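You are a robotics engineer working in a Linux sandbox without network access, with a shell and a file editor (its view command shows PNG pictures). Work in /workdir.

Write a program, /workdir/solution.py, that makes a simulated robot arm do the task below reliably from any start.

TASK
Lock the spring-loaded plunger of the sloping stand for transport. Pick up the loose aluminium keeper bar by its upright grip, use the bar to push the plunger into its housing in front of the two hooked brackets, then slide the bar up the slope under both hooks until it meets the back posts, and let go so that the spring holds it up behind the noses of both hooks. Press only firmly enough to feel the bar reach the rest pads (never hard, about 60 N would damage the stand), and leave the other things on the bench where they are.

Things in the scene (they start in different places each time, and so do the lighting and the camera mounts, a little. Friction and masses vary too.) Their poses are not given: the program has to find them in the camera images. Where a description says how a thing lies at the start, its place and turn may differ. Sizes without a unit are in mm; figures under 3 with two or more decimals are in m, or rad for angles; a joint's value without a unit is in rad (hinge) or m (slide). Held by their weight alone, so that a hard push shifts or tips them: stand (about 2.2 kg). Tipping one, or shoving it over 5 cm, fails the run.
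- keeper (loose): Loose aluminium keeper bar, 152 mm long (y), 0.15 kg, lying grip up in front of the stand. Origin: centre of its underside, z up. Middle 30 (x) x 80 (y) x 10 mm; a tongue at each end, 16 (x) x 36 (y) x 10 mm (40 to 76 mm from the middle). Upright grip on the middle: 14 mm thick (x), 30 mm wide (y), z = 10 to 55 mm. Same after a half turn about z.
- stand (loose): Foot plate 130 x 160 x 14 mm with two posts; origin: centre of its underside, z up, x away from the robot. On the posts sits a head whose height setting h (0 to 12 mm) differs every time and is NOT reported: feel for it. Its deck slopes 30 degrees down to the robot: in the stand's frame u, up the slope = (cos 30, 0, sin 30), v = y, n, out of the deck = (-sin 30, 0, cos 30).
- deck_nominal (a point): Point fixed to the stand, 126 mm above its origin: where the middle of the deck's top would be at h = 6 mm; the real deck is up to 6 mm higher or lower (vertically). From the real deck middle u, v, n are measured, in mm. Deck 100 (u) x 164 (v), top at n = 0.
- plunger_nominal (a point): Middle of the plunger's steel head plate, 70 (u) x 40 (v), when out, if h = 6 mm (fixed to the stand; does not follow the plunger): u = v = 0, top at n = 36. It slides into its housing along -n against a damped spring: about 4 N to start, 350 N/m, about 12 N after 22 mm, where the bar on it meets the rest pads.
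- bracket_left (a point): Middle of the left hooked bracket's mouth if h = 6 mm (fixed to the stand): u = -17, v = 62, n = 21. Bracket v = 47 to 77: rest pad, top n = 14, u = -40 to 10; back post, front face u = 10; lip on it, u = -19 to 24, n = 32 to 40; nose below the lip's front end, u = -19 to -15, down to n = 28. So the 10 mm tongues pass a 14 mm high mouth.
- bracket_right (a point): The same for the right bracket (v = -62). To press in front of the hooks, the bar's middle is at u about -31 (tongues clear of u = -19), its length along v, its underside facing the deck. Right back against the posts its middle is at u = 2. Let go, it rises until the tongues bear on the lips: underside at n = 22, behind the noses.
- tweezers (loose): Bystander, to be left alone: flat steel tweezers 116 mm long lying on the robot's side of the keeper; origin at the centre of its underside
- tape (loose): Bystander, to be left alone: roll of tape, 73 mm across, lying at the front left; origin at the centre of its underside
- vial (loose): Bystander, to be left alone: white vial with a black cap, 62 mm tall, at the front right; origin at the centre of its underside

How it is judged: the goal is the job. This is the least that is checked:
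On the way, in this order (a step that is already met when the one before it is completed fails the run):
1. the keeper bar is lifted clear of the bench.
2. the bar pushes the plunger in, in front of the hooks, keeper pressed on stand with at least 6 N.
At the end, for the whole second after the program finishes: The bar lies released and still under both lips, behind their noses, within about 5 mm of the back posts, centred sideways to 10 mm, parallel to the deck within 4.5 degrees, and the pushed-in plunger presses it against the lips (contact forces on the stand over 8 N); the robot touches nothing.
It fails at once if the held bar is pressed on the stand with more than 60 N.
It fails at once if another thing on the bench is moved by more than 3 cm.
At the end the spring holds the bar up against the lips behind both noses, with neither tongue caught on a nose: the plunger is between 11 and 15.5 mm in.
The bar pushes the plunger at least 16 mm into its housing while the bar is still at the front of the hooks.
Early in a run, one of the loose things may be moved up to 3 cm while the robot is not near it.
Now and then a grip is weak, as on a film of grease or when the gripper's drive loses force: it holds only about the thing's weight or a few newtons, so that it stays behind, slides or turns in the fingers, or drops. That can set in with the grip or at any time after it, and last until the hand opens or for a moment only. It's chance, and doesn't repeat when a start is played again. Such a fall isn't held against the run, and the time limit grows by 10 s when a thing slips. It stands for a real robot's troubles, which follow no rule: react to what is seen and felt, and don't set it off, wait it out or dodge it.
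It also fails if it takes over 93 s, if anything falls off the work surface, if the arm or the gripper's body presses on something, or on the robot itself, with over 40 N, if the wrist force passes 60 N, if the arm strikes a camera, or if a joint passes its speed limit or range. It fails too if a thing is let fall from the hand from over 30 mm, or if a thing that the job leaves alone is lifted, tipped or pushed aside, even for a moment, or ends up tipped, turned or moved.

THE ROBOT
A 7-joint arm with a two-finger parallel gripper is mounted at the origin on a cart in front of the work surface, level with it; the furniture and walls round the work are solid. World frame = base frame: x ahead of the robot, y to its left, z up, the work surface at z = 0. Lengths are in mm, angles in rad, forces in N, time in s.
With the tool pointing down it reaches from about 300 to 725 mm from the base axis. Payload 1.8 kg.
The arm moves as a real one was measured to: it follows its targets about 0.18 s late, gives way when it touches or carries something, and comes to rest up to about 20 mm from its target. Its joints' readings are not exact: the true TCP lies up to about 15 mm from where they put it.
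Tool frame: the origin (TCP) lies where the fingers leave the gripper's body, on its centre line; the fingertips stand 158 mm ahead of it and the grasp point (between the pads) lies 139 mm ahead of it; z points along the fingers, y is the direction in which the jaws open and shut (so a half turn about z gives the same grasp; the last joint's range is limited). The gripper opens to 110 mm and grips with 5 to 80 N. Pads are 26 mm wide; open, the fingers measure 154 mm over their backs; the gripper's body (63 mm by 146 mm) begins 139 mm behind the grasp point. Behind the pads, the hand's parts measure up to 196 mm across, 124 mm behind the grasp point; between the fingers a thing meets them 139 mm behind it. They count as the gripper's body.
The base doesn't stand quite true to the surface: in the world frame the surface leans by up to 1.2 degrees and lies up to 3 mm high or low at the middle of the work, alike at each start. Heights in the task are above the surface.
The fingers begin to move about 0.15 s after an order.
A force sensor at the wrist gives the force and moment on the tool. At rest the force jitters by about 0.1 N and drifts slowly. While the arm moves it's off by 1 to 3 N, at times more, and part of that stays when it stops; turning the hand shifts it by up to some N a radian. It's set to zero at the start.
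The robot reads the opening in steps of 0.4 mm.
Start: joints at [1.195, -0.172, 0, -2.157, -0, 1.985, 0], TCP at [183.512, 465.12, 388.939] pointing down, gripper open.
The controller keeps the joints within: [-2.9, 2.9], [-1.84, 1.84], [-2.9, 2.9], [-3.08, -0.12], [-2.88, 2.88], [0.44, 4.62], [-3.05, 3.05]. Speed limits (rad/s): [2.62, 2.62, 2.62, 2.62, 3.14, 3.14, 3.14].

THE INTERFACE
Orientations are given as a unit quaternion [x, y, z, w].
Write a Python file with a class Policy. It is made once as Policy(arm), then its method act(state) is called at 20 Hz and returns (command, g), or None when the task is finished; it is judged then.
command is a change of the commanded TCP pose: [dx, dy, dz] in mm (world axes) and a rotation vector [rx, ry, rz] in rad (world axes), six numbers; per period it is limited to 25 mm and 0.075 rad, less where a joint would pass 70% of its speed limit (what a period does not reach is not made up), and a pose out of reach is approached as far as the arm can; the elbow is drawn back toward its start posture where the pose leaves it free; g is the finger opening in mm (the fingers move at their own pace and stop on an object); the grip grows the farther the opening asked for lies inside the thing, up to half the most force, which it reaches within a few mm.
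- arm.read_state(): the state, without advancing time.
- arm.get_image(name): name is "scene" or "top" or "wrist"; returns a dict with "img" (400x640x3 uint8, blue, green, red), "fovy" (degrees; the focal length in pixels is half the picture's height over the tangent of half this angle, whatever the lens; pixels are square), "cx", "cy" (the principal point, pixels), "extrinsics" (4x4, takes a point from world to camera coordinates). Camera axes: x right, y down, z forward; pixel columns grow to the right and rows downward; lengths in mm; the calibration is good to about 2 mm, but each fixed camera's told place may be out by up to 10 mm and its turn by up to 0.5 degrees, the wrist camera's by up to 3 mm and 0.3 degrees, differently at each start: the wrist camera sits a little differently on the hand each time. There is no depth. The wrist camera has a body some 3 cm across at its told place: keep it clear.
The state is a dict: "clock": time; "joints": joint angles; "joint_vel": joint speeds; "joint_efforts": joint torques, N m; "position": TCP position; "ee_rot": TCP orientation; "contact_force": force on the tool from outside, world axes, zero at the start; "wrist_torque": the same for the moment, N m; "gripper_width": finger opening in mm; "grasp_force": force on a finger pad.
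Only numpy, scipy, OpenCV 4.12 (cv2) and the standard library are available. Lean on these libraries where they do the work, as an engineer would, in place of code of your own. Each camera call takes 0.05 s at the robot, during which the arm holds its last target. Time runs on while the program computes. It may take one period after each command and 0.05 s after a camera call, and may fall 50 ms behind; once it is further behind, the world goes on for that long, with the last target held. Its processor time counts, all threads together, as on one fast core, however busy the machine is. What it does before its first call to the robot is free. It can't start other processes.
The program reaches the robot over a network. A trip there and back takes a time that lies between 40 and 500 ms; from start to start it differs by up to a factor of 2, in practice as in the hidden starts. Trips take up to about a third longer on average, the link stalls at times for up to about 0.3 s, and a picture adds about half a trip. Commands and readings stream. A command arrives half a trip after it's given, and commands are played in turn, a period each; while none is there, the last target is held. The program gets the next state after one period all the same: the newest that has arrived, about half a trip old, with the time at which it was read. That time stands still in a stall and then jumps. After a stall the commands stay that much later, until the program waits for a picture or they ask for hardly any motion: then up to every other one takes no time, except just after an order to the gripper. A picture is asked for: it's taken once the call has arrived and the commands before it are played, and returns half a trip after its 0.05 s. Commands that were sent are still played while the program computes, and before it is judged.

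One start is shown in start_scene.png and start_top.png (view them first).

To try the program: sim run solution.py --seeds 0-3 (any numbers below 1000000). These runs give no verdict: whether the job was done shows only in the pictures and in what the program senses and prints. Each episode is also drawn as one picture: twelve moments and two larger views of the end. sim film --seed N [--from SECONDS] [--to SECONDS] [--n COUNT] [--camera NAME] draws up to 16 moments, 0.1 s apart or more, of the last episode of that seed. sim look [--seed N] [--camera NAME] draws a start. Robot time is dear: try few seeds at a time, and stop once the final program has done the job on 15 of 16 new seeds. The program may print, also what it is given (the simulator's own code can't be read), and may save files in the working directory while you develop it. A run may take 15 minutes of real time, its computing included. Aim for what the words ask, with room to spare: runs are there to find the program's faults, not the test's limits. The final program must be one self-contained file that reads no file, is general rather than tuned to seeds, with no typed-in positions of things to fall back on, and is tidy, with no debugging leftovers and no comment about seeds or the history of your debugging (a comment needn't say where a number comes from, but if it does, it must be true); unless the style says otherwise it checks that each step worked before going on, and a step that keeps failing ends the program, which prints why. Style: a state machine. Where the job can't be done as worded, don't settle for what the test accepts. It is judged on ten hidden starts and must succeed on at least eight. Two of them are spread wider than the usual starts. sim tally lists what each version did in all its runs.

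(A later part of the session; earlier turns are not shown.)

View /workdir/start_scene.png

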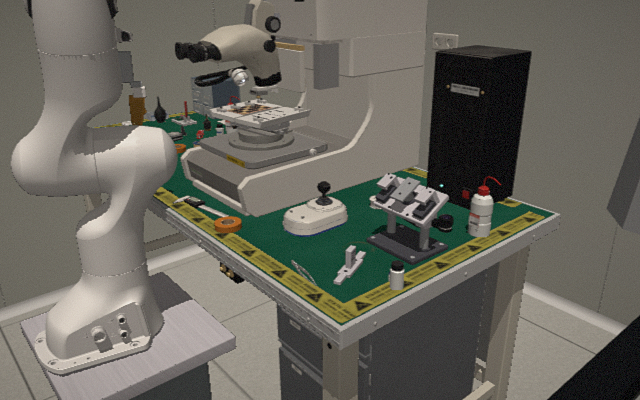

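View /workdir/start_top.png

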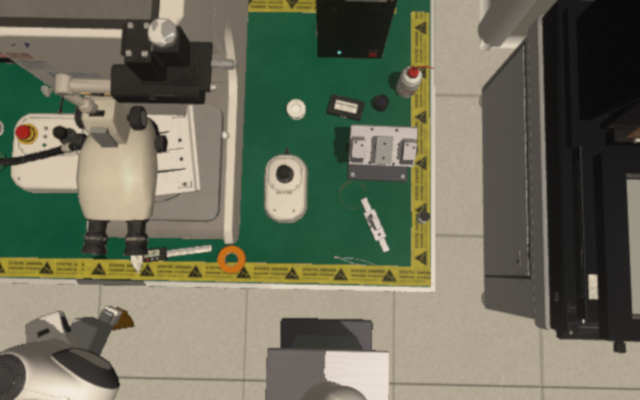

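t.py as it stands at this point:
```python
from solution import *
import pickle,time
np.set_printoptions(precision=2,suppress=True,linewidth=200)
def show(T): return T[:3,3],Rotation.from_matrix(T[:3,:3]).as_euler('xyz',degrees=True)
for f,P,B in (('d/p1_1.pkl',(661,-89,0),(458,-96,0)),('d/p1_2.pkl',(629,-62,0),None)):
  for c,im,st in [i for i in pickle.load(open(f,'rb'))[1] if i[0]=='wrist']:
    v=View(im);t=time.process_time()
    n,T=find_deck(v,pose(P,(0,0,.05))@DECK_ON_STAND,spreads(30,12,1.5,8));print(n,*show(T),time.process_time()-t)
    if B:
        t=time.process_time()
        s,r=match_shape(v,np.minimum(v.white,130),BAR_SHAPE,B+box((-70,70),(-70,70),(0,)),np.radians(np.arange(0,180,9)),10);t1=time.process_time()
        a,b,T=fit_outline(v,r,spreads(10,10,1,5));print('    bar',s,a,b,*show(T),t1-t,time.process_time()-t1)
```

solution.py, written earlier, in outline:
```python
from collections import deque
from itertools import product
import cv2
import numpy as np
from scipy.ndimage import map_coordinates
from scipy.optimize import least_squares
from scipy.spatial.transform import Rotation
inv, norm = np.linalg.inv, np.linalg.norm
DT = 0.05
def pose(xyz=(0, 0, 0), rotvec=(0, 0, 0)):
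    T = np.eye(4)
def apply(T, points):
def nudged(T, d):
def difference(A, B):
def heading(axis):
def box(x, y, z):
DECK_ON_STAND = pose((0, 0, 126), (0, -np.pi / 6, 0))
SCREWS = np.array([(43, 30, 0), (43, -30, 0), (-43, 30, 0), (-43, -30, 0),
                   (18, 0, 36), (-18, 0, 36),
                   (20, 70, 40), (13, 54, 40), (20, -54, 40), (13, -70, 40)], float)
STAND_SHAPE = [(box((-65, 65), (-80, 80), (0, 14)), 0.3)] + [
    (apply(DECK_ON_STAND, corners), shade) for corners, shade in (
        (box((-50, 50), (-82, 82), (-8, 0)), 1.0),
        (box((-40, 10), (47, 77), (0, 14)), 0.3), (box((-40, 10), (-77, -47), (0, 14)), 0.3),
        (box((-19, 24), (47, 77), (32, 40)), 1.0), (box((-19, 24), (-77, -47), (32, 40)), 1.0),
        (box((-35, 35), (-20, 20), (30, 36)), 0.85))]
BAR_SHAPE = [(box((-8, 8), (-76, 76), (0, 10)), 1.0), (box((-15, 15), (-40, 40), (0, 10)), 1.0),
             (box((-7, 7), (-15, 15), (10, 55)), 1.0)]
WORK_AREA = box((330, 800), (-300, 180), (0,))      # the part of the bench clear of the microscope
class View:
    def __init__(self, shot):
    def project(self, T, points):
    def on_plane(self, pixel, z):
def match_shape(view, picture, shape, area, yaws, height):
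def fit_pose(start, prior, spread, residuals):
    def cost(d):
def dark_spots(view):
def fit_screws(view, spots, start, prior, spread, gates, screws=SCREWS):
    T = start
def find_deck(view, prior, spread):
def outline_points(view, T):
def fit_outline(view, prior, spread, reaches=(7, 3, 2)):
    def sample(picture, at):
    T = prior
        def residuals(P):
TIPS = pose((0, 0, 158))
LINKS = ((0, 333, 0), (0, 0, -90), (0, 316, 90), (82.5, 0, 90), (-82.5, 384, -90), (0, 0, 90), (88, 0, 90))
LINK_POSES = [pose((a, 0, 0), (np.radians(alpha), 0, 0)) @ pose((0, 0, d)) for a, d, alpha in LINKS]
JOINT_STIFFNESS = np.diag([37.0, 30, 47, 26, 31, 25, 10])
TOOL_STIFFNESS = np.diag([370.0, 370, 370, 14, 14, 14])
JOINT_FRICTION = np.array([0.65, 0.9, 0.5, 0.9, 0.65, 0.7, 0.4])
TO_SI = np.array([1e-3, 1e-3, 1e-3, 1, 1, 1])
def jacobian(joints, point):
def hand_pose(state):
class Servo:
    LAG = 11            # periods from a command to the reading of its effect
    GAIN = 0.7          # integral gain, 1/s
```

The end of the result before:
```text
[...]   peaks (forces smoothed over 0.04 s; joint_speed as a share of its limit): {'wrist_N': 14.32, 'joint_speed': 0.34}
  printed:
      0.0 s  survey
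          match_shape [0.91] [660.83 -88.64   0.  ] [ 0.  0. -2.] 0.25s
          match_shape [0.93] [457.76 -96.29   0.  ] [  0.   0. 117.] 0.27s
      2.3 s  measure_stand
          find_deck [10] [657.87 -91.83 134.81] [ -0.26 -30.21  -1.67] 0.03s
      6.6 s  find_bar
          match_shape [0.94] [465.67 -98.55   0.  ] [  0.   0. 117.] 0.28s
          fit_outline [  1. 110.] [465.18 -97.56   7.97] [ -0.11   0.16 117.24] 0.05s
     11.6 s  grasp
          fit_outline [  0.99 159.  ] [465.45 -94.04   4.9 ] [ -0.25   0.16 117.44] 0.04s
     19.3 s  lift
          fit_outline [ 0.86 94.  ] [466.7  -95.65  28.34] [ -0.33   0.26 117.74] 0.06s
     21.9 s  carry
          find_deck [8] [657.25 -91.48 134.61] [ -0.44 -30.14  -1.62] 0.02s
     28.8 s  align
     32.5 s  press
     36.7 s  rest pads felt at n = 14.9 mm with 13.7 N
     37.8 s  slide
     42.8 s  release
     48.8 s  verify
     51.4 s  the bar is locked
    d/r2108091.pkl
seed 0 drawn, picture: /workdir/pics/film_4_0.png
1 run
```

```bash
cd /workdir; cat > a.py <<'E'
from solution import *
import pickle,sys
np.set_printoptions(precision=1,suppress=True,linewidth=220,floatmode='fixed',sign=' ')
L,I=pickle.load(open(sys.argv[1],'rb'))
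names=sys.argv[2].split(',');step=int(sys.argv[3]) if len(sys.argv)>3 else 4
for l in L[::step]:
    if l['name'] not in names: continue
    st=l['st'];H=hand_pose(st);D=l['deck']
    if l['name'] in('align','press','slide','release','retreat'):
        B=inv(D)@H@l['held'];Tg=inv(D)@l['target']@l['held'];F=(st['contact_force']-l['tare'])@D[:3,:3]
        print('%.2f'%st['clock'],l['name'][:5],Tg[:3,3],B[:3,3],np.degrees(Rotation.from_matrix(B[:3,:3]).as_rotvec()),'F',F,'push',l['push']@D[:3,:3],'trim',l['trim'][:3]@D[:3,:3],'M',10*st['wrist_torque']@D[:3,:3],'%.1f %.0f'%(st['gripper_width'],st['grasp_force']))
    else:
        e=difference(H,l['target']);print('%.2f'%st['clock'],l['name'][:5],l['target'][:3,3],e[:3],np.degrees(e[3:]),'F',st['contact_force']-l['tare'],'trim',l['trim'][:3],np.degrees(l['trim'][3:]),'%.1f %.0f'%(st['gripper_width'],st['grasp_force']))
o=[]
for i in I:
    if i['name']=='survey': continue
    im=cv2.resize(i['shot']['img'][:320,140:500],None,fx=1.4,fy=1.4,interpolation=cv2.INTER_CUBIC);cv2.putText(im,'%s %.1f'%(i['name'],i['st']['clock']),(5,20),0,.6,(0,0,255),2);o.append(im)
while len(o)%4:o.append(o[0]*0)
cv2.imwrite('m.png',np.vstack([np.hstack(o[i:i+4]) for i in range(0,len(o),4)]))
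E
python3 a.py d/r2108091.pkl grasp,lift,align,press,slide,release 4
```

View /workdir/m.png

View /workdir/pics/film_4_0.png

```text
11.93 grasp [ 423.3 -112.8  223.2] [ 0.5 -3.5  7.2] [-0.6 -0.2  0.3] F [ 3.4 -1.8 -0.0] trim [-2.5  0.4  2.0] [ 0.1 -0.1  0.2] 40.1 0
12.14 grasp [ 431.0 -110.0  197.8] [-7.2 -6.3 32.6] [-0.6 -0.2  0.3] F [ 3.3 -1.8 -0.1] trim [-2.5  0.4  2.0] [ 0.1 -0.1  0.2] 40.1 0
12.34 grasp [ 441.7 -106.0  162.2] [-17.9  -8.8  67.9] [-0.3 -0.2  0.1] F [ 3.4 -1.4  0.5] trim [-2.5  0.4  2.0] [ 0.1 -0.1  0.2] 40.1 0
12.54 grasp [ 452.8 -101.9  125.4] [-29.7  -9.5  98.2] [ 0.3 -0.1 -0.5] F [ 3.0 -1.5  1.2] trim [-2.5  0.4  2.0] [ 0.1 -0.1  0.2] 40.1 0
12.73 grasp [461.4 -98.7  96.6] [-31.4  -9.4 105.7] [ 0.3 -0.4 -0.5] F [ 2.7 -2.5  1.2] trim [-2.5  0.4  2.0] [ 0.1 -0.1  0.2] 40.1 0
12.94 grasp [464.9 -97.4  85.0] [-24.1  -5.7  79.4] [ 0.4 -0.5 -0.4] F [ 3.3 -2.3  0.1] trim [-2.5  0.4  2.0] [ 0.1 -0.1  0.2] 40.1 0
13.14 grasp [464.9 -97.4  85.0] [-13.9  -1.4  40.8] [ 0.3 -0.2 -0.3] F [ 3.6 -2.9 -0.1] trim [-2.5  0.4  2.0] [ 0.1 -0.1  0.2] 40.1 0
13.32 grasp [464.9 -97.4  85.0] [-6.6  1.8 12.4] [ 0.2  0.1 -0.1] F [ 3.9 -2.3 -0.5] trim [-2.4  0.3  1.8] [ 0.1 -0.1  0.2] 40.1 0
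13.53 grasp [464.9 -97.4  85.0] [-5.8  3.0 -4.3] [ 0.2  0.7 -0.0] F [ 3.2 -1.0 -1.3] trim [-1.7 -0.1  1.8] [ 0.1 -0.1  0.2] 40.1 0
13.71 grasp [464.9 -97.4  85.0] [-5.7  1.3 -4.2] [ 0.2  0.7 -0.2] F [ 3.2 -2.2 -0.1] trim [-0.9 -0.3  2.4] [ 0.0 -0.2  0.2] 40.1 0
13.93 grasp [464.9 -97.4  85.0] [-4.7  0.3 -3.3] [ 0.1  0.6 -0.3] F [ 3.0 -2.0  0.1] trim [-0.1 -0.4  2.9] [ 0.0 -0.3  0.3] 40.1 0
14.14 grasp [464.9 -97.4  85.0] [-3.4 -1.1 -2.2] [ 0.1  0.4 -0.3] F [ 3.1 -1.7 -0.1] trim [ 0.4 -0.3  3.3] [ 0.0 -0.4  0.3] 40.1 0
14.34 grasp [464.9 -97.4  85.0] [-2.4 -0.3 -1.5] [ 0.0  0.3 -0.1] F [ 3.1 -1.9  0.0] trim [ 0.8 -0.2  3.5] [ 0.0 -0.4  0.3] 40.1 0
14.52 grasp [464.9 -97.4  85.0] [-1.6  0.7 -1.2] [ 0.0  0.3  0.0] F [ 3.2 -1.9  0.1] trim [ 1.1 -0.3  3.7] [-0.0 -0.5  0.3] 40.1 0
15.32 grasp [465.0 -97.4  84.5] [-1.2 -2.3 -0.1] [-0.1  0.2 -0.2] F [-0.1 -0.1  0.1] trim [ 1.2 -0.2  3.8] [ 0.0 -0.5  0.3] 40.1 0
15.53 grasp [465.0 -97.2  80.8] [-1.2 -2.3  3.5] [-0.1  0.2 -0.2] F [-0.1 -0.1  0.0] trim [ 1.4  0.1  3.9] [ 0.0 -0.5  0.4] 40.1 0
15.73 grasp [465.0 -96.9  74.3] [-1.1 -2.5 10.0] [-0.1  0.2 -0.2] F [ 0.1 -0.3  0.0] trim [ 1.6  0.4  4.0] [ 0.0 -0.5  0.4] 40.1 0
15.93 grasp [465.1 -96.4  65.8] [ 0.7 -0.1 18.9] [ 0.0 -0.0 -0.1] F [ 0.2  0.6 -0.4] trim [ 1.6  0.4  4.0] [ 0.0 -0.5  0.4] 40.1 0
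16.12 grasp [465.1 -95.9  56.2] [  1.6   1.1  27.2] [ 0.1 -0.2  0.1] F [ 0.1  0.3  0.2] trim [ 1.6  0.4  4.0] [ 0.0 -0.5  0.4] 40.1 0
16.32 grasp [465.2 -95.4  46.2] [  1.4   0.8  31.3] [ 0.2 -0.3  0.1] F [ 0.1  0.0  0.5] trim [ 1.6  0.4  4.0] [ 0.0 -0.5  0.4] 40.1 0
16.52 grasp [465.3 -94.9  36.8] [  1.3   0.8  32.3] [ 0.2 -0.3  0.2] F [ 0.0  0.6  0.4] trim [ 1.6  0.4  4.0] [ 0.0 -0.5  0.4] 40.1 0
16.73 grasp [465.3 -94.5  28.7] [  1.3   1.1  29.7] [ 0.2 -0.3  0.3] F [ 0.1  0.7  0.3] trim [ 1.6  0.4  4.0] [ 0.0 -0.5  0.4] 40.1 0
16.93 grasp [465.4 -94.2  22.8] [  1.2   1.3  26.2] [ 0.2 -0.3  0.3] F [ 0.5 -0.1 -0.1] trim [ 1.6  0.4  4.0] [ 0.0 -0.5  0.4] 40.1 0
17.12 grasp [465.4 -94.0  20.0] [  1.2   1.6  19.6] [ 0.2 -0.3  0.3] F [-0.2  0.4  1.0] trim [ 1.6  0.4  4.0] [ 0.0 -0.5  0.4] 40.1 0
17.32 grasp [465.4 -94.0  19.9] [  1.1   2.0  11.3] [ 0.2 -0.3  0.3] F [-0.3  0.2 -0.0] trim [ 1.4  0.1  3.5] [ 0.0 -0.5  0.4] 40.1 0
17.53 grasp [465.4 -94.0  19.9] [ 1.0  2.1  4.9] [ 0.2 -0.3  0.3] F [ 0.1  0.2 -0.9] trim [ 1.3 -0.2  3.1] [-0.0 -0.5  0.3] 40.1 0
17.73 grasp [465.4 -94.0  19.9] [ 0.7  1.4  1.7] [ 0.2 -0.2  0.2] F [-0.4  0.4 -0.2] trim [ 1.2 -0.4  2.8] [-0.0 -0.4  0.3] 40.1 0
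17.93 grasp [465.4 -94.0  19.9] [-0.0  0.2  1.1] [ 0.2 -0.1  0.1] F [-0.0  0.4  0.2] trim [ 1.1 -0.5  2.6] [-0.1 -0.4  0.3] 40.1 0
18.12 grasp [465.4 -94.0  19.9] [-0.1 -0.0  1.0] [ 0.2 -0.1  0.0] F [ 0.2  0.3  0.2] trim [ 1.2 -0.5  2.4] [-0.1 -0.4  0.3] 40.1 0
18.33 grasp [465.4 -94.0  19.9] [-0.1  0.5  0.8] [ 0.2 -0.1  0.1] F [ 0.2 -0.1  0.2] trim [ 1.2 -0.6  2.3] [-0.1 -0.4  0.3] 40.1 0
18.52 grasp [465.4 -94.0  19.9] [-0.1  1.7  0.6] [ 0.2 -0.1  0.2] F [ 0.0 -0.0  0.2] trim [ 1.2 -0.7  2.2] [-0.1 -0.3  0.2] 40.1 0
18.71 grasp [465.4 -94.0  19.9] [-0.0  2.5  0.4] [ 0.2 -0.1  0.3] F [ 0.1  0.2  0.2] trim [ 1.2 -1.0  2.2] [-0.2 -0.3  0.2] 31.0 0
18.92 grasp [465.4 -94.0  19.9] [ 0.1  2.3  0.4] [ 0.2 -0.1  0.3] F [ 0.2  0.7  0.5] trim [ 1.2 -1.4  2.1] [-0.2 -0.3  0.1] 12.1 40
19.10 grasp [465.4 -94.0  19.9] [ 0.0  2.0  0.4] [ 0.2 -0.1  0.3] F [ 0.3  0.8  0.6] trim [ 1.2 -1.7  2.1] [-0.2 -0.3  0.1] 12.1 40
19.32 lift [465.4 -94.0  20.4] [-0.2  1.1 -0.1] [ 0.2 -0.1  0.2] F [ 0.2  0.8  0.4] trim [ 1.2 -1.9  2.0] [-0.3 -0.3  0.1] 12.1 40
19.52 lift [465.4 -94.0  29.3] [-0.2  0.9 -9.0] [ 0.2 -0.1  0.1] F [ 0.3  0.7  0.4] trim [ 1.2 -2.0  1.9] [-0.3 -0.3  0.1] 12.1 40
19.73 lift [465.4 -94.0  41.0] [ -0.2   0.9 -20.7] [ 0.2 -0.1  0.2] F [ 0.1  0.8  0.5] trim [ 1.2 -2.0  1.9] [-0.3 -0.3  0.1] 12.1 40
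19.93 lift [465.4 -94.0  44.9] [ -0.1   0.9 -24.5] [ 0.2 -0.1  0.2] F [-0.0  0.4 -1.5] trim [ 1.2 -2.0  1.9] [-0.3 -0.3  0.1] 12.1 40
20.12 lift [465.4 -94.0  44.9] [  1.0   0.1 -22.6] [ 0.1 -0.1  0.2] F [ 0.0  0.0 -2.2] trim [ 1.2 -2.0  1.9] [-0.3 -0.3  0.1] 12.1 40
20.32 lift [465.4 -94.0  44.9] [  2.5  -0.5 -13.1] [ 0.2 -0.1  0.2] F [ 0.4  0.1 -2.0] trim [ 1.0 -2.0  3.0] [-0.3 -0.3  0.0] 12.1 40
20.52 lift [465.4 -94.0  44.9] [ 5.0 -1.0 -5.4] [ 0.1 -0.6  0.2] F [ 0.3  0.0 -1.1] trim [ 0.4 -1.8  3.9] [-0.3 -0.2 -0.0] 12.1 40
20.73 lift [465.4 -94.0  44.9] [ 4.6 -0.8 -5.2] [ 0.1 -0.5  0.2] F [ 0.1  0.2 -2.2] trim [-0.3 -1.7  4.6] [-0.4 -0.2 -0.0] 12.1 40
20.91 lift [465.4 -94.0  44.9] [ 3.9  0.5 -4.7] [ 0.1 -0.4  0.3] F [-0.1  0.1 -2.0] trim [-0.9 -1.7  5.3] [-0.4 -0.1 -0.1] 12.1 40
21.13 lift [465.4 -94.0  44.9] [ 3.6  0.9 -3.2] [ 0.1 -0.3  0.4] F [ 0.0  0.4 -1.7] trim [-1.4 -1.8  5.8] [-0.4 -0.1 -0.1] 12.1 40
28.93 align [-48.5  42.0  73.4] [-50.0  44.5  74.6] [ 0.1  0.0  0.2] F [-3.4 -8.4  0.4] push [ 0.0  0.0  0.0] trim [ 7.2 -0.0  5.7] M [-3.3 14.1 -0.7] 12.1 40
29.14 align [-45.2  33.0  67.7] [-50.0  44.4  74.6] [ 0.1  0.0  0.2] F [-3.3 -8.7  0.5] push [ 0.0  0.0  0.0] trim [ 7.2 -0.0  5.8] M [-3.5 14.3 -0.8] 12.1 40
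29.32 align [-40.6  20.7  60.0] [-50.0  44.3  74.6] [ 0.1  0.0  0.2] F [-3.4 -8.5  0.6] push [ 0.0  0.0  0.0] trim [ 7.2 -0.0  5.8] M [-3.5 14.1 -0.9] 12.1 40
29.52 align [-36.3   8.8  52.5] [-50.9  41.7  73.5] [ 0.2  0.1 -0.1] F [-4.1 -7.7  0.4] push [ 0.0  0.0  0.0] trim [ 7.2 -0.0  5.8] M [-3.5 14.4 -0.8] 12.1 40
29.75 align [-33.4   1.1  47.7] [-49.2  33.1  69.2] [ 0.1  0.1 -0.9] F [-3.6 -7.6  0.9] push [ 0.0  0.0  0.0] trim [ 7.2 -0.0  5.8] M [-3.1 14.4 -0.7] 12.1 40
29.92 align [-33.0   0.0  47.0] [-45.8  22.5  63.6] [-0.1  0.1 -0.9] F [-3.5 -8.0 -0.1] push [ 0.0  0.0  0.0] trim [ 7.2 -0.0  5.8] M [-3.6 14.0 -0.7] 12.1 40
30.13 align [-33.0   0.0  47.0] [-41.4   7.5  54.8] [-0.4  0.2 -0.6] F [-3.5 -8.7  1.3] push [ 0.0  0.0  0.0] trim [ 7.7 -0.1  5.5] M [-3.9 13.7 -0.9] 12.1 40
30.35 align [-33.0   0.0  47.0] [-38.1  -1.6  47.8] [-0.5  0.4 -0.5] F [-3.2 -9.0 -0.5] push [ 0.0  0.0  0.0] trim [ 8.0 -0.2  5.3] M [-3.9 13.1 -1.0] 12.1 40
30.54 align [-33.0   0.0  47.0] [-38.0  -2.3  46.6] [-0.5  0.4 -0.6] F [-3.5 -8.6  0.4] push [ 0.0  0.0  0.0] trim [ 8.7  0.1  5.3] M [-3.2 14.6 -0.8] 12.1 40
30.74 align [-33.0   0.0  47.0] [-38.0  -2.2  46.6] [-0.5  0.4 -0.5] F [-3.6 -8.5  0.5] push [ 0.0  0.0  0.0] trim [ 9.4  0.4  5.4] M [-3.5 14.0 -1.0] 12.1 40
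30.95 align [-33.0   0.0  47.0] [-36.2  -1.4  46.5] [-0.4  0.3 -0.5] F [-3.2 -8.8  1.0] push [ 0.0  0.0  0.0] trim [ 10.0   0.7   5.5] M [-3.4 13.5 -1.1] 12.1 40
31.15 align [-33.0   0.0  47.0] [-35.4  -1.5  46.2] [-0.4  0.3 -0.4] F [-3.3 -8.8  0.6] push [ 0.0  0.0  0.0] trim [ 10.3   0.8   5.5] M [-3.7 13.9 -0.9] 12.1 40
31.34 align [-33.0   0.0  47.0] [-34.7  -1.5  46.2] [-0.4  0.2 -0.3] F [-3.3 -8.8  0.5] push [ 0.0  0.0  0.0] trim [ 10.6   1.0   5.7] M [-3.6 14.0 -1.0] 12.1 40
31.55 align [-33.0   0.0  47.0] [-34.1  -1.3  46.3] [-0.3  0.2 -0.2] F [-3.3 -8.7  0.5] push [ 0.0  0.0  0.0] trim [ 10.8   1.2   5.8] M [-3.5 14.1 -0.8] 12.1 40
31.73 align [-33.0   0.0  47.0] [-33.5  -1.3  46.5] [-0.3  0.2 -0.1] F [-3.4 -8.7  0.6] push [ 0.0  0.0  0.0] trim [ 10.9   1.4   5.9] M [-3.5 14.0 -1.0] 12.1 40
32.65 press [-32.2   0.4  47.0] [-32.4  -0.3  46.6] [-0.1  0.1  0.1] F [-3.2 -8.8  0.5] push [ 0.0  0.0  0.0] trim [ 10.9   1.5   5.9] M [-3.5 14.1 -0.8] 12.1 40
32.86 press [-32.2   0.4  47.0] [-32.4  -0.3  46.6] [-0.1  0.1  0.1] F [-3.3 -8.7  0.5] push [ 0.0  0.0  0.0] trim [ 10.9   1.6   6.0] M [-3.6 14.0 -0.9] 12.1 40
33.07 press [-33.0   0.0  45.0] [-32.4  -0.2  46.6] [-0.1  0.1  0.1] F [ 0.0  0.0  0.0] push [ 0.0  0.0  0.0] trim [ 10.9   1.7   6.0] M [-3.5 13.9 -0.7] 12.1 40
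33.25 press [-33.0   0.0  43.0] [-32.4  -0.2  46.6] [-0.1  0.1  0.1] F [ 0.1  0.1  0.0] push [ 0.0  0.0  0.0] trim [ 11.0   1.7   6.0] M [-3.6 14.1 -0.7] 12.1 40
33.46 press [-33.0  -0.0  41.0] [-32.0  -0.1  46.6] [-0.1  0.0  0.1] F [ 0.1  0.4 -0.0] push [ 0.0  0.0  0.0] trim [ 10.9   1.8   6.0] M [-3.8 14.1 -0.8] 12.1 40
33.67 press [-33.0   0.0  39.0] [-31.6  -0.1  45.3] [-0.0 -0.1  0.0] F [ 0.1  0.0  0.0] push [ 0.0  0.0  0.0] trim [ 10.7   1.8   6.0] M [-3.7 14.2 -0.6] 12.1 40
33.88 press [-33.0   0.0  37.0] [-32.4   0.1  43.0] [-0.0 -0.1  0.0] F [ 0.3 -0.2  0.1] push [ 0.0  0.0  0.0] trim [ 10.6   1.8   6.0] M [-3.7 14.1 -0.7] 12.1 40
34.08 press [-33.0   0.0  35.0] [-32.9   0.2  40.9] [-0.0 -0.1  0.0] F [-0.0  0.0  0.1] push [-0.0 -0.0 -2.3] trim [ 10.6   1.8   6.0] M [-3.7 14.0 -0.6] 12.1 40
34.27 press [-33.0  -0.0  33.0] [-33.2   0.2  39.0] [-0.0 -0.1  0.0] F [ 0.0 -0.1 -0.0] push [-0.0 -0.0 -5.0] trim [ 10.6   1.8   6.0] M [-3.5 14.2 -0.8] 12.1 40
34.48 press [-33.0   0.0  31.0] [-33.1   0.3  37.4] [ 0.0 -0.1  0.0] F [-0.5 -0.0  2.8] push [-0.0 -0.0 -5.7] trim [ 10.6   1.7   6.0] M [-4.3 16.4 -1.1] 12.1 40
34.67 press [-33.0   0.0  29.0] [-33.1   0.4  36.7] [ 0.0 -0.1 -0.0] F [ 0.3  0.3  4.5] push [-0.0 -0.0 -6.4] trim [ 10.6   1.7   6.0] M [-3.9 14.4 -0.7] 12.1 40
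34.88 press [-33.0  -0.0  27.0] [-33.1   0.5  33.2] [ 0.0 -0.1  0.0] F [-0.1  0.6  5.5] push [-0.0 -0.0 -7.1] trim [ 10.7   1.6   6.0] M [-4.1 14.8 -0.7] 12.1 40
35.06 press [-33.0   0.0  25.0] [-33.2   0.5  30.8] [ 0.0 -0.1  0.0] F [-0.3  0.2  5.4] push [-0.0 -0.0 -7.8] trim [ 10.7   1.5   6.0] M [-4.1 14.9 -0.8] 12.1 40
35.27 press [-33.0   0.0  23.0] [-33.2   0.5  28.6] [ 0.0 -0.0  0.0] F [-0.4  0.0  6.7] push [-0.0 -0.0 -8.5] trim [ 10.7   1.5   6.0] M [-3.8 14.9 -0.9] 12.1 40
35.47 press [-33.0  -0.0  21.0] [-33.3   0.6  26.7] [ 0.0  0.0  0.0] F [-0.6 -0.1  7.3] push [-0.0 -0.0 -9.2] trim [ 10.8   1.4   6.0] M [-3.7 15.1 -0.7] 12.1 40
35.67 press [-33.0   0.0  19.0] [-33.3   0.6  24.6] [ 0.0  0.0  0.0] F [-0.2  0.2  7.7] push [-0.0 -0.0 -9.9] trim [ 10.8   1.3   6.0] M [-3.6 15.1 -0.8] 12.1 40
35.88 press [-33.0   0.0  17.0] [-33.3   0.7  22.5] [ 0.1  0.0  0.0] F [-0.6  0.2  8.9] push [ -0.0  -0.0 -10.6] trim [ 10.8   1.2   6.0] M [-3.2 15.4 -1.0] 12.1 40
36.08 press [-33.0  -0.0  15.0] [-33.4   0.7  20.6] [ 0.1  0.0  0.0] F [-0.1  0.7  9.6] push [ -0.0  -0.0 -11.3] trim [ 10.9   1.1   6.0] M [-2.4 15.3 -0.8] 12.1 40
36.27 press [-33.0   0.0  14.0] [-33.4   0.7  18.6] [ 0.1  0.1  0.0] F [-0.5  0.8 10.0] push [ -0.0  -0.0 -11.9] trim [ 10.9   1.0   6.0] M [-2.0 15.6 -0.7] 12.1 40
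36.47 press [-33.0   0.0  14.0] [-33.4   0.7  16.6] [ 0.1  0.1  0.0] F [-0.6  1.1 10.6] push [ -0.0  -0.0 -12.4] trim [ 11.0   0.9   6.0] M [-1.4 15.8 -0.9] 12.1 40
36.68 press [-33.0   0.0  14.0] [-33.4   0.9  14.9] [ 0.1  0.1  0.0] F [-2.2  1.6 15.4] push [ -0.0  -0.0 -12.9] trim [ 11.1   0.8   6.0] M [ 0.5 21.5 -0.8] 12.1 40
36.88 press [-33.0   0.0  14.0] [-33.4   0.9  14.9] [ 0.1  0.1  0.0] F [-2.0  1.8 15.6] push [ -0.0  -0.0 -12.9] trim [ 11.1   0.7   6.0] M [ 0.2 20.9 -0.9] 12.1 40
37.08 press [-33.0   0.0  14.0] [-33.4   0.9  14.9] [ 0.1  0.1  0.0] F [-1.9  1.6 15.4] push [ -0.0  -0.0 -12.9] trim [ 11.2   0.6   6.0] M [ 0.1 21.0 -1.0] 12.1 40
37.88 slide [-32.1   0.0  14.9] [-33.4   0.9  14.9] [ 0.1  0.1  0.0] F [-1.9  1.1 14.5] push [  0.4  -0.0 -12.9] trim [ 11.2   0.5   6.0] M [-1.6 20.5 -0.9] 12.1 40
38.08 slide [-30.3   0.0  14.9] [-33.4   0.9  14.9] [ 0.1  0.1  0.0] F [-1.8  1.1 14.3] push [  1.2  -0.0 -12.8] trim [ 11.3   0.3   6.0] M [-1.9 20.2 -0.9] 12.1 40
38.28 slide [-28.5   0.0  14.9] [-33.4   0.9  14.9] [ 0.1  0.1  0.0] F [-1.8  1.0 14.0] push [  2.0  -0.0 -12.7] trim [ 11.3   0.2   6.0] M [-2.0 20.4 -0.9] 12.1 40
38.49 slide [-26.7   0.0  14.9] [-33.2   0.9  14.9] [ 0.1  0.1  0.1] F [-2.8  0.6 14.3] push [  2.8  -0.0 -12.7] trim [ 11.4   0.1   6.0] M [-3.3 24.2 -1.2] 12.1 40
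38.68 slide [-24.9  -0.0  14.9] [-31.9   0.6  14.9] [ 0.0  0.0  0.3] F [-2.7  0.7 12.9] push [  3.0  -0.0 -12.6] trim [11.7 -0.0  6.0] M [-3.4 24.1 -0.7] 12.1 40
38.89 slide [-23.1   0.0  14.9] [-27.7  -0.4  14.9] [-0.1 -0.2  0.4] F [-2.5  0.0 12.8] push [  3.0  -0.0 -12.7] trim [11.8 -0.0  6.0] M [-3.8 24.3 -1.0] 12.1 40
39.06 slide [-21.3   0.0  14.9] [-24.1  -1.0  14.9] [-0.2 -0.4  0.4] F [-2.7  0.6 12.5] push [  3.0  -0.0 -12.9] trim [ 11.6   0.1   6.0] M [-3.8 24.7 -1.0] 12.1 40
39.28 slide [-19.5   0.0  14.9] [-20.5  -1.5  14.8] [-0.2 -0.6  0.4] F [-2.8  0.1 12.9] push [  3.0  -0.0 -13.0] trim [ 11.2   0.3   6.0] M [-3.8 25.6 -1.1] 12.1 40
39.48 slide [-17.7   0.0  14.9] [-18.6  -1.7  14.8] [-0.2 -0.6  0.3] F [-3.0  0.1 13.2] push [  3.0  -0.0 -13.1] trim [ 10.6   0.5   6.0] M [-4.0 25.8 -1.0] 12.1 40
39.68 slide [-15.9   0.0  14.9] [-17.1  -1.8  14.8] [-0.2 -0.6  0.3] F [-2.6  0.3 13.5] push [  3.0  -0.0 -13.2] trim [ 10.1   0.7   6.0] M [-4.3 25.8 -0.9] 12.1 40
39.89 slide [-14.1   0.0  14.9] [-15.8  -1.8  14.7] [-0.2 -0.5  0.2] F [-2.6  0.0 13.4] push [  3.0  -0.0 -13.2] trim [ 9.7  1.0  6.0] M [-4.6 25.8 -0.9] 12.1 40
40.07 slide [-12.3   0.0  14.9] [-14.6  -1.9  14.7] [-0.2 -0.4  0.2] F [-3.1  0.0 13.1] push [  3.0  -0.0 -13.2] trim [ 9.3  1.2  6.0] M [-5.0 25.4 -1.0] 12.1 40
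40.27 slide [-10.5   0.0  14.9] [-13.2  -1.9  14.7] [-0.2 -0.4  0.1] F [-2.6  0.0 13.5] push [  3.0  -0.0 -13.3] trim [ 8.9  1.5  6.0] M [-5.3 25.4 -0.9] 12.1 40
40.49 slide [-8.7  0.0 14.9] [-11.5  -1.8  14.7] [-0.2 -0.3  0.1] F [-2.6 -0.1 13.2] push [  3.0  -0.0 -13.3] trim [ 8.7  1.7  6.0] M [-5.6 25.2 -0.8] 12.1 40
40.66 slide [-6.9  0.0 14.9] [-10.2  -1.8  14.6] [-0.1 -0.3  0.0] F [-2.4 -0.2 13.3] push [  3.0  -0.0 -13.4] trim [ 8.4  2.0  6.0] M [-5.9 24.7 -1.1] 12.1 40
40.88 slide [-5.1 -0.0 14.9] [-8.4 -1.7 14.6] [-0.1 -0.3  0.0] F [-2.9 -0.1 13.6] push [  3.0  -0.0 -13.4] trim [ 8.2  2.2  6.0] M [-6.2 24.8 -1.0] 12.1 40
41.09 slide [-3.3  0.0 14.9] [-6.6 -1.5 14.6] [-0.1 -0.3 -0.0] F [-2.7 -0.4 13.6] push [  3.0  -0.0 -13.5] trim [ 8.0  2.4  6.0] M [-6.7 24.7 -0.9] 12.1 40
41.25 slide [-1.5 -0.0 14.9] [-5.3 -1.4 14.6] [-0.1 -0.2 -0.0] F [-2.7 -0.6 13.1] push [  3.0  -0.0 -13.5] trim [ 7.8  2.6  6.0] M [-7.0 24.6 -1.0] 12.1 40
41.48 slide [  0.3   0.0  14.9] [-3.4 -1.1 14.5] [-0.1 -0.2 -0.0] F [-2.7 -0.1 13.0] push [  3.0  -0.0 -13.6] trim [ 7.6  2.8  6.0] M [-6.8 24.4 -1.1] 12.1 40
41.68 slide [  2.1   0.0  14.9] [-1.7 -0.9 14.5] [-0.1 -0.2 -0.0] F [-3.0 -0.4 13.3] push [  3.0  -0.0 -13.6] trim [ 7.5  2.9  6.0] M [-6.9 24.6 -0.8] 12.1 40
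41.87 slide [  3.0   0.0  14.9] [-0.4 -0.8 14.5] [-0.1 -0.1 -0.0] F [-2.8 -0.5 13.6] push [  3.0  -0.0 -13.7] trim [ 7.3  3.0  6.0] M [-7.1 24.6 -1.0] 12.1 40
42.09 slide [  3.0   0.0  14.9] [ 1.2 -0.7 14.4] [-0.0 -0.1 -0.0] F [-2.9 -0.5 12.6] push [  3.0  -0.0 -13.7] trim [ 7.3  3.1  6.0] M [-6.8 24.5 -0.7] 12.1 40
42.86 relea [  2.5   0.0  15.2] [ 2.5 -0.7 13.6] [-0.0 -0.0  0.0] F [-2.0 -1.1 11.3] push [  2.9  -0.0 -13.2] trim [ 7.2  3.2  6.0] M [-8.5 21.4 -0.6] 12.1 40
43.09 relea [  2.5   0.0  15.8] [ 2.5 -0.7 13.6] [-0.0 -0.0  0.0] F [-2.0 -1.3 11.2] push [  2.6  -0.0 -12.0] trim [ 7.3  3.3  6.0] M [-8.5 21.6 -0.6] 12.1 40
43.28 relea [  2.5   0.0  16.5] [ 2.5 -0.7 13.6] [-0.0 -0.0  0.0] F [-2.0 -1.4 11.1] push [  2.4  -0.0 -10.9] trim [ 7.3  3.4  6.0] M [-8.8 21.3 -0.7] 12.1 40
43.48 relea [  2.5   0.0  17.1] [ 2.5 -0.7 13.6] [-0.0 -0.0  0.0] F [-2.0 -0.9 11.1] push [ 2.1 -0.0 -9.8] trim [ 7.3  3.5  6.0] M [-7.7 21.1 -0.7] 12.1 40
43.68 relea [ 2.5 -0.0 17.8] [ 2.5 -0.7 13.6] [-0.0 -0.0  0.0] F [-2.1 -0.9 10.9] push [ 1.9 -0.0 -8.7] trim [ 7.3  3.6  6.0] M [-7.5 21.3 -0.4] 12.1 40
43.88 relea [  2.5   0.0  18.5] [ 2.6 -0.8 13.7] [-0.0 -0.0  0.0] F [-2.6 -0.9 10.4] push [ 1.7 -0.0 -7.6] trim [ 7.3  3.7  6.0] M [-7.2 23.5 -0.5] 12.1 40
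44.07 relea [ 2.5 -0.0 19.1] [ 2.6 -0.8 14.1] [-0.0 -0.0  0.0] F [-2.8 -1.2  9.9] push [ 1.4 -0.0 -6.4] trim [ 7.3  3.8  6.0] M [-7.5 24.0 -0.6] 12.1 40
44.28 relea [  2.5   0.0  19.8] [ 2.6 -0.8 15.3] [ 0.0  0.0  0.0] F [-3.0 -0.7  9.2] push [ 1.2 -0.0 -5.3] trim [ 7.3  3.9  6.0] M [-7.7 24.6 -0.5] 12.1 40
44.49 relea [  2.5   0.0  20.4] [ 2.7 -0.8 16.3] [ 0.0  0.1 -0.0] F [-3.2 -0.9  8.8] push [ 0.9 -0.0 -4.2] trim [ 7.3  4.0  6.0] M [-8.2 25.0 -0.3] 12.1 40
44.68 relea [  2.5   0.0  21.1] [ 2.7 -0.8 17.4] [ 0.1  0.1 -0.0] F [-3.1 -0.9  8.7] push [ 0.7 -0.0 -3.1] trim [ 7.3  4.1  6.0] M [-7.5 24.3 -0.2] 12.1 40
44.89 relea [  2.5   0.0  21.7] [ 3.0 -0.7 18.9] [ 0.1  0.1  0.1] F [-2.7 -1.1  8.0] push [ 0.4 -0.0 -2.0] trim [ 7.2  4.2  6.0] M [-8.5 24.6  0.2] 12.1 40
45.09 relea [  2.5   0.0  22.4] [ 3.1 -0.7 20.2] [ 0.0 -0.0  0.1] F [-3.0 -1.5  7.4] push [ 0.2 -0.0 -0.8] trim [ 7.1  4.3  6.0] M [-9.0 24.9  0.0] 12.1 40
45.28 relea [  2.5   0.0  22.9] [ 3.2 -0.6 21.5] [ 0.0 -0.1  0.1] F [-2.9 -1.2  6.9] push [ 0.0  0.0  0.0] trim [ 7.0  4.4  6.0] M [-9.2 24.5  0.2] 12.1 40
45.48 relea [  2.5   0.0  22.9] [ 3.2 -0.6 21.8] [-0.0 -0.1  0.1] F [-1.1 -0.9  3.2] push [ 0.0  0.0  0.0] trim [ 6.9  4.5  6.0] M [-8.0 18.3  0.1] 12.1 40
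45.69 relea [  2.5   0.0  22.9] [ 3.2 -0.6 21.8] [-0.0 -0.1  0.1] F [-1.0 -1.1  2.1] push [ 0.0  0.0  0.0] trim [ 6.9  4.6  6.0] M [-8.8 18.0  0.2] 12.1 40
45.88 relea [  2.5   0.0  22.9] [ 3.2 -0.6 21.8] [-0.0 -0.1  0.1] F [-1.0 -1.2  1.6] push [ 0.0  0.0  0.0] trim [ 6.8  4.6  6.0] M [-9.1 18.2  0.3] 12.1 40
46.71 relea [  2.5   0.0  22.9] [ 3.2 -0.6 21.8] [-0.0 -0.1  0.1] F [-0.9 -1.2  1.1] push [ 0.0  0.0  0.0] trim [ 6.7  4.7  6.0] M [-9.0 17.5  0.2] 12.1 40
46.90 relea [  2.5   0.0  22.9] [ 3.2 -0.6 21.8] [-0.0 -0.1  0.1] F [-0.9 -1.2  0.7] push [ 0.0  0.0  0.0] trim [ 6.6  4.8  6.0] M [-9.2 17.7  0.2] 12.1 40
47.11 relea [  2.5   0.0  22.9] [ 3.2 -0.6 21.8] [-0.0 -0.1  0.1] F [-0.9 -1.3  0.8] push [ 0.0  0.0  0.0] trim [ 6.5  4.9  6.0] M [-9.3 17.8  0.3] 12.1 40
47.27 relea [  2.5   0.0  22.9] [ 3.9 -0.1 22.3] [-0.0 -0.2  0.1] F [ 0.8  0.3  1.7] push [ 0.0  0.0  0.0] trim [ 6.3  4.9  6.0] M [-3.8 10.6 -0.8] 38.2 0
47.52 relea [  2.5   0.0  22.9] [  4.4   0.0  22.8] [-0.0 -0.2  0.0] F [ 0.8 -0.1  1.6] push [ 0.0  0.0  0.0] trim [ 6.1  4.9  6.0] M [-3.6 10.8 -0.7] 40.1 0
47.71 relea [  2.5   0.0  25.7] [  4.4   0.0  22.8] [-0.0 -0.2  0.0] F [ 0.7 -0.0  1.6] push [ 0.0  0.0  0.0] trim [ 5.8  4.9  6.0] M [-3.8 10.7 -0.8] 40.1 0
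47.92 relea [  2.5   0.0  36.2] [  4.7   0.0  23.2] [-0.0 -0.3  0.0] F [ 1.1  0.2  1.3] push [ 0.0  0.0  0.0] trim [ 5.6  4.9  6.0] M [-3.7 10.9 -0.9] 40.1 0
48.10 relea [  2.4   0.0  51.3] [  5.3   0.0  23.7] [-0.0 -0.3  0.0] F [ 0.9 -0.0  1.1] push [ 0.0  0.0  0.0] trim [ 5.6  4.9  6.0] M [-3.5 11.0 -0.8] 40.1 0
48.32 relea [  2.4   0.1  67.3] [  6.8   0.2  26.0] [-0.1 -0.5 -0.2] F [ 0.7 -0.4  1.3] push [ 0.0  0.0  0.0] trim [ 5.6  4.9  6.0] M [-3.9 10.8 -0.9] 40.1 0
48.52 relea [  2.4   0.1  80.6] [  9.1   2.1  34.3] [ 0.1 -0.4 -0.2] F [ 0.9 -0.0  1.8] push [ 0.0  0.0  0.0] trim [ 5.6  4.9  6.0] M [-3.6 11.2 -0.8] 40.1 0
48.72 relea [  2.4   0.1  87.5] [ 12.2   3.5  49.2] [ 0.2 -0.4 -0.1] F [ 1.4 -0.9  1.1] push [ 0.0  0.0  0.0] trim [ 5.6  4.9  6.0] M [-3.8 10.5 -0.7] 40.1 0
```

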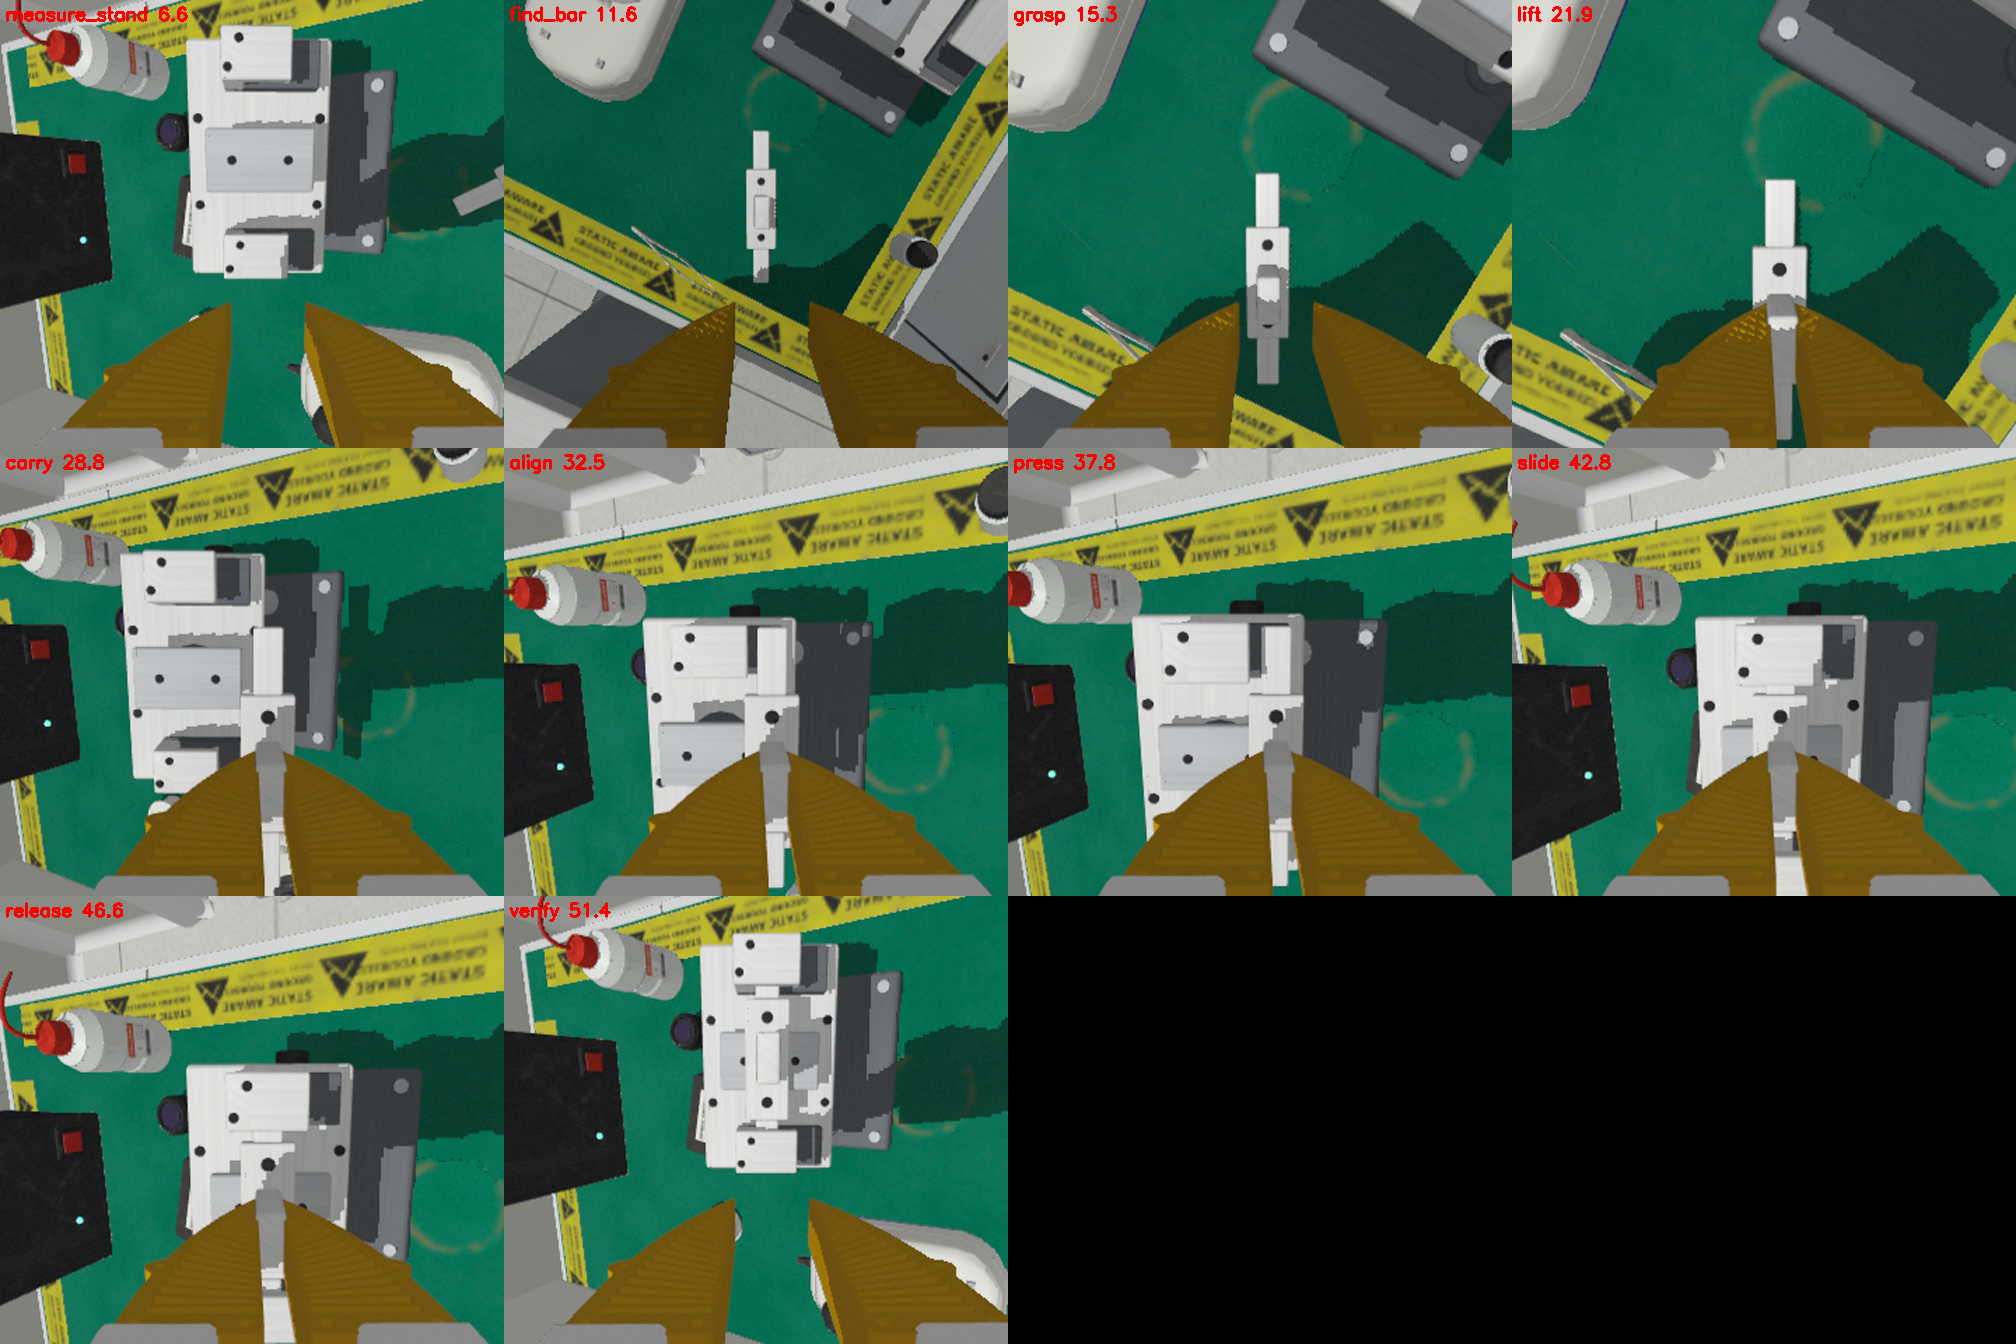

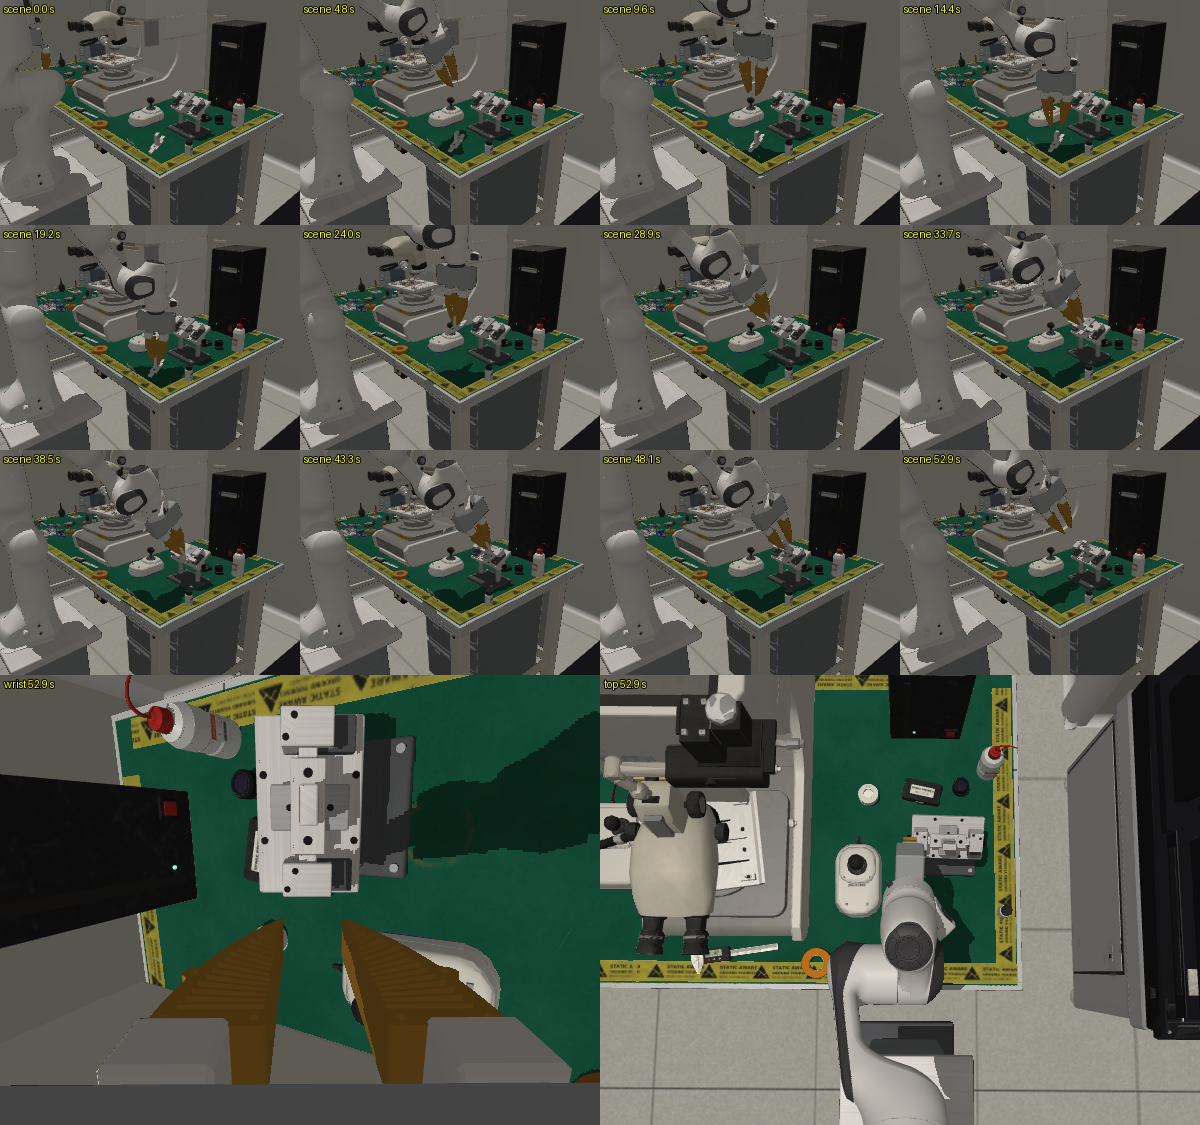

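```bash
cd /workdir; cat > t.py <<'E'
from solution import *
import pickle,sys
np.set_printoptions(precision=2,suppress=True,linewidth=200)
L,I=pickle.load(open(sys.argv[1],'rb'))
def show(T): return T[:3,3],Rotation.from_matrix(T[:3,:3]).as_euler('xyz',degrees=True)
def hit(v,T,px,z):
    C=inv(v.extrinsics@T);r=C[:3,:3]@np.r_[(px-v.centre)/v.focal,1];return C[:3,3]+r*(z-C[2,3])/r[2]
for k,i in enumerate(I[1:-1],1):
    v=View(i['shot']);S=dark_spots(v);H=hand_pose(i['st'])
    if i['name'] in('find_bar','grasp','lift'):
        B=I[k+1]['bar'] if i['name']!='lift' else H@I[k+1]['held']
        P=np.array([hit(v,B,s,10) for s in S]);print(i['name'],P[norm(P,axis=1)<40])
    else:
        n,D=fit_screws(v,S,I[-1]['deck'],I[-1]['deck'],spreads(5,3,.1,.5),(6,1.5),SCREWS[[0,1,2,3,6,7,8,9]])
        B=H@i['held'];P=np.array([hit(v,B,s,10) for s in S])
        print(i['name'],n,*show(D),'bar on deck',*show(inv(D)@B),P[norm(P-(0,-28,10),axis=1)<8])
i=I[-1];v=View(i['shot']);n,D=find_deck(v,i['deck'],spreads(20,10,1,5));print(n,*show(D))
P=np.array([hit(v,D,s,32) for s in dark_spots(v)]);print(P[norm(P[:,:2],axis=1)<40])
for l in L:
    if 41.8<l['st']['clock']<43: print(l['st']['clock'],(inv(l['deck'])@hand_pose(l['st'])@l['held'])[:3,3],(l['st']['contact_force']-l['tare'])@l['deck'][:3,:3])
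E
python3 t.py d/r2108091.pkl
```

```text
measure_stand 8 [657.85 -91.87 134.79] [ -0.41 -30.17  -1.67] bar on deck [-2.23 86.29 83.84] [-0.06  0.38 -0.04] []
find_bar [[  0.32 -27.48  10.  ]
 [  0.33  27.77  10.  ]]
grasp [[  0.2  -27.85  10.  ]]
lift [[  0.2  -28.07  10.  ]]
carry 6 [657.29 -91.49 134.57] [ -0.44 -30.15  -1.61] bar on deck [-50.03  43.86  74.69] [0.04 0.03 0.23] [[ -0.23 -29.04  10.  ]]
align 4 [656.36 -91.89 134.95] [ -0.39 -30.16  -2.03] bar on deck [-32.59  -0.56  45.79] [0.01 0.11 0.42] [[ -0.   -27.83  10.  ]]
press 4 [656.74 -91.48 132.9 ] [ -0.43 -30.14  -1.53] bar on deck [-32.82   0.58  16.03] [ 0.03  0.07 -0.12] [[ -0.08 -28.02  10.  ]]
slide 4 [658.21 -92.15 133.1 ] [ -0.44 -30.15  -1.42] bar on deck [ 1.66 -0.5  15.36] [-0.15 -0.03 -0.19] [[ -0.19 -28.01  10.  ]]
release 4 [658.44 -92.32 133.15] [ -0.44 -30.15  -1.42] bar on deck [ 2.14 -0.21 23.66] [-0.15 -0.11 -0.14] [[ -0.06 -28.08  10.  ]]
8 [659.67 -92.19 134.15] [ -0.54 -30.13  -1.56]
[[  1.97 -27.91  32.  ]
 [-17.21   0.29  32.  ]
 [  1.92  28.07  32.  ]
 [-15.98  33.04  32.  ]]
41.8417 [-0.55 -0.82 14.5 ] [-3.04 -0.59 13.48]
41.8667 [-0.37 -0.8  14.49] [-2.8  -0.46 13.61]
41.9417 [ 0.21 -0.74 14.48] [-2.67 -0.66 13.42]
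41.975 [ 0.47 -0.72 14.48] [-2.7  -0.61 13.26]
42.025 [ 0.87 -0.68 14.47] [-2.83 -0.4  13.26]
42.0917 [ 1.21 -0.68 14.41] [-2.88 -0.49 12.58]
42.1333 [ 1.39 -0.69 14.29] [-2.82 -0.79 12.64]
42.1833 [ 1.67 -0.71 14.12] [-2.68 -0.62 12.55]
42.825 [ 2.5 -0.7 13.6] [-1.94 -1.24 11.28]
42.8583 [ 2.5 -0.7 13.6] [-2.04 -1.11 11.3 ]
42.9417 [ 2.5  -0.71 13.59] [-2.11 -1.18 11.22]
42.9917 [ 2.5 -0.7 13.6] [-2.03 -1.15 11.22]
```

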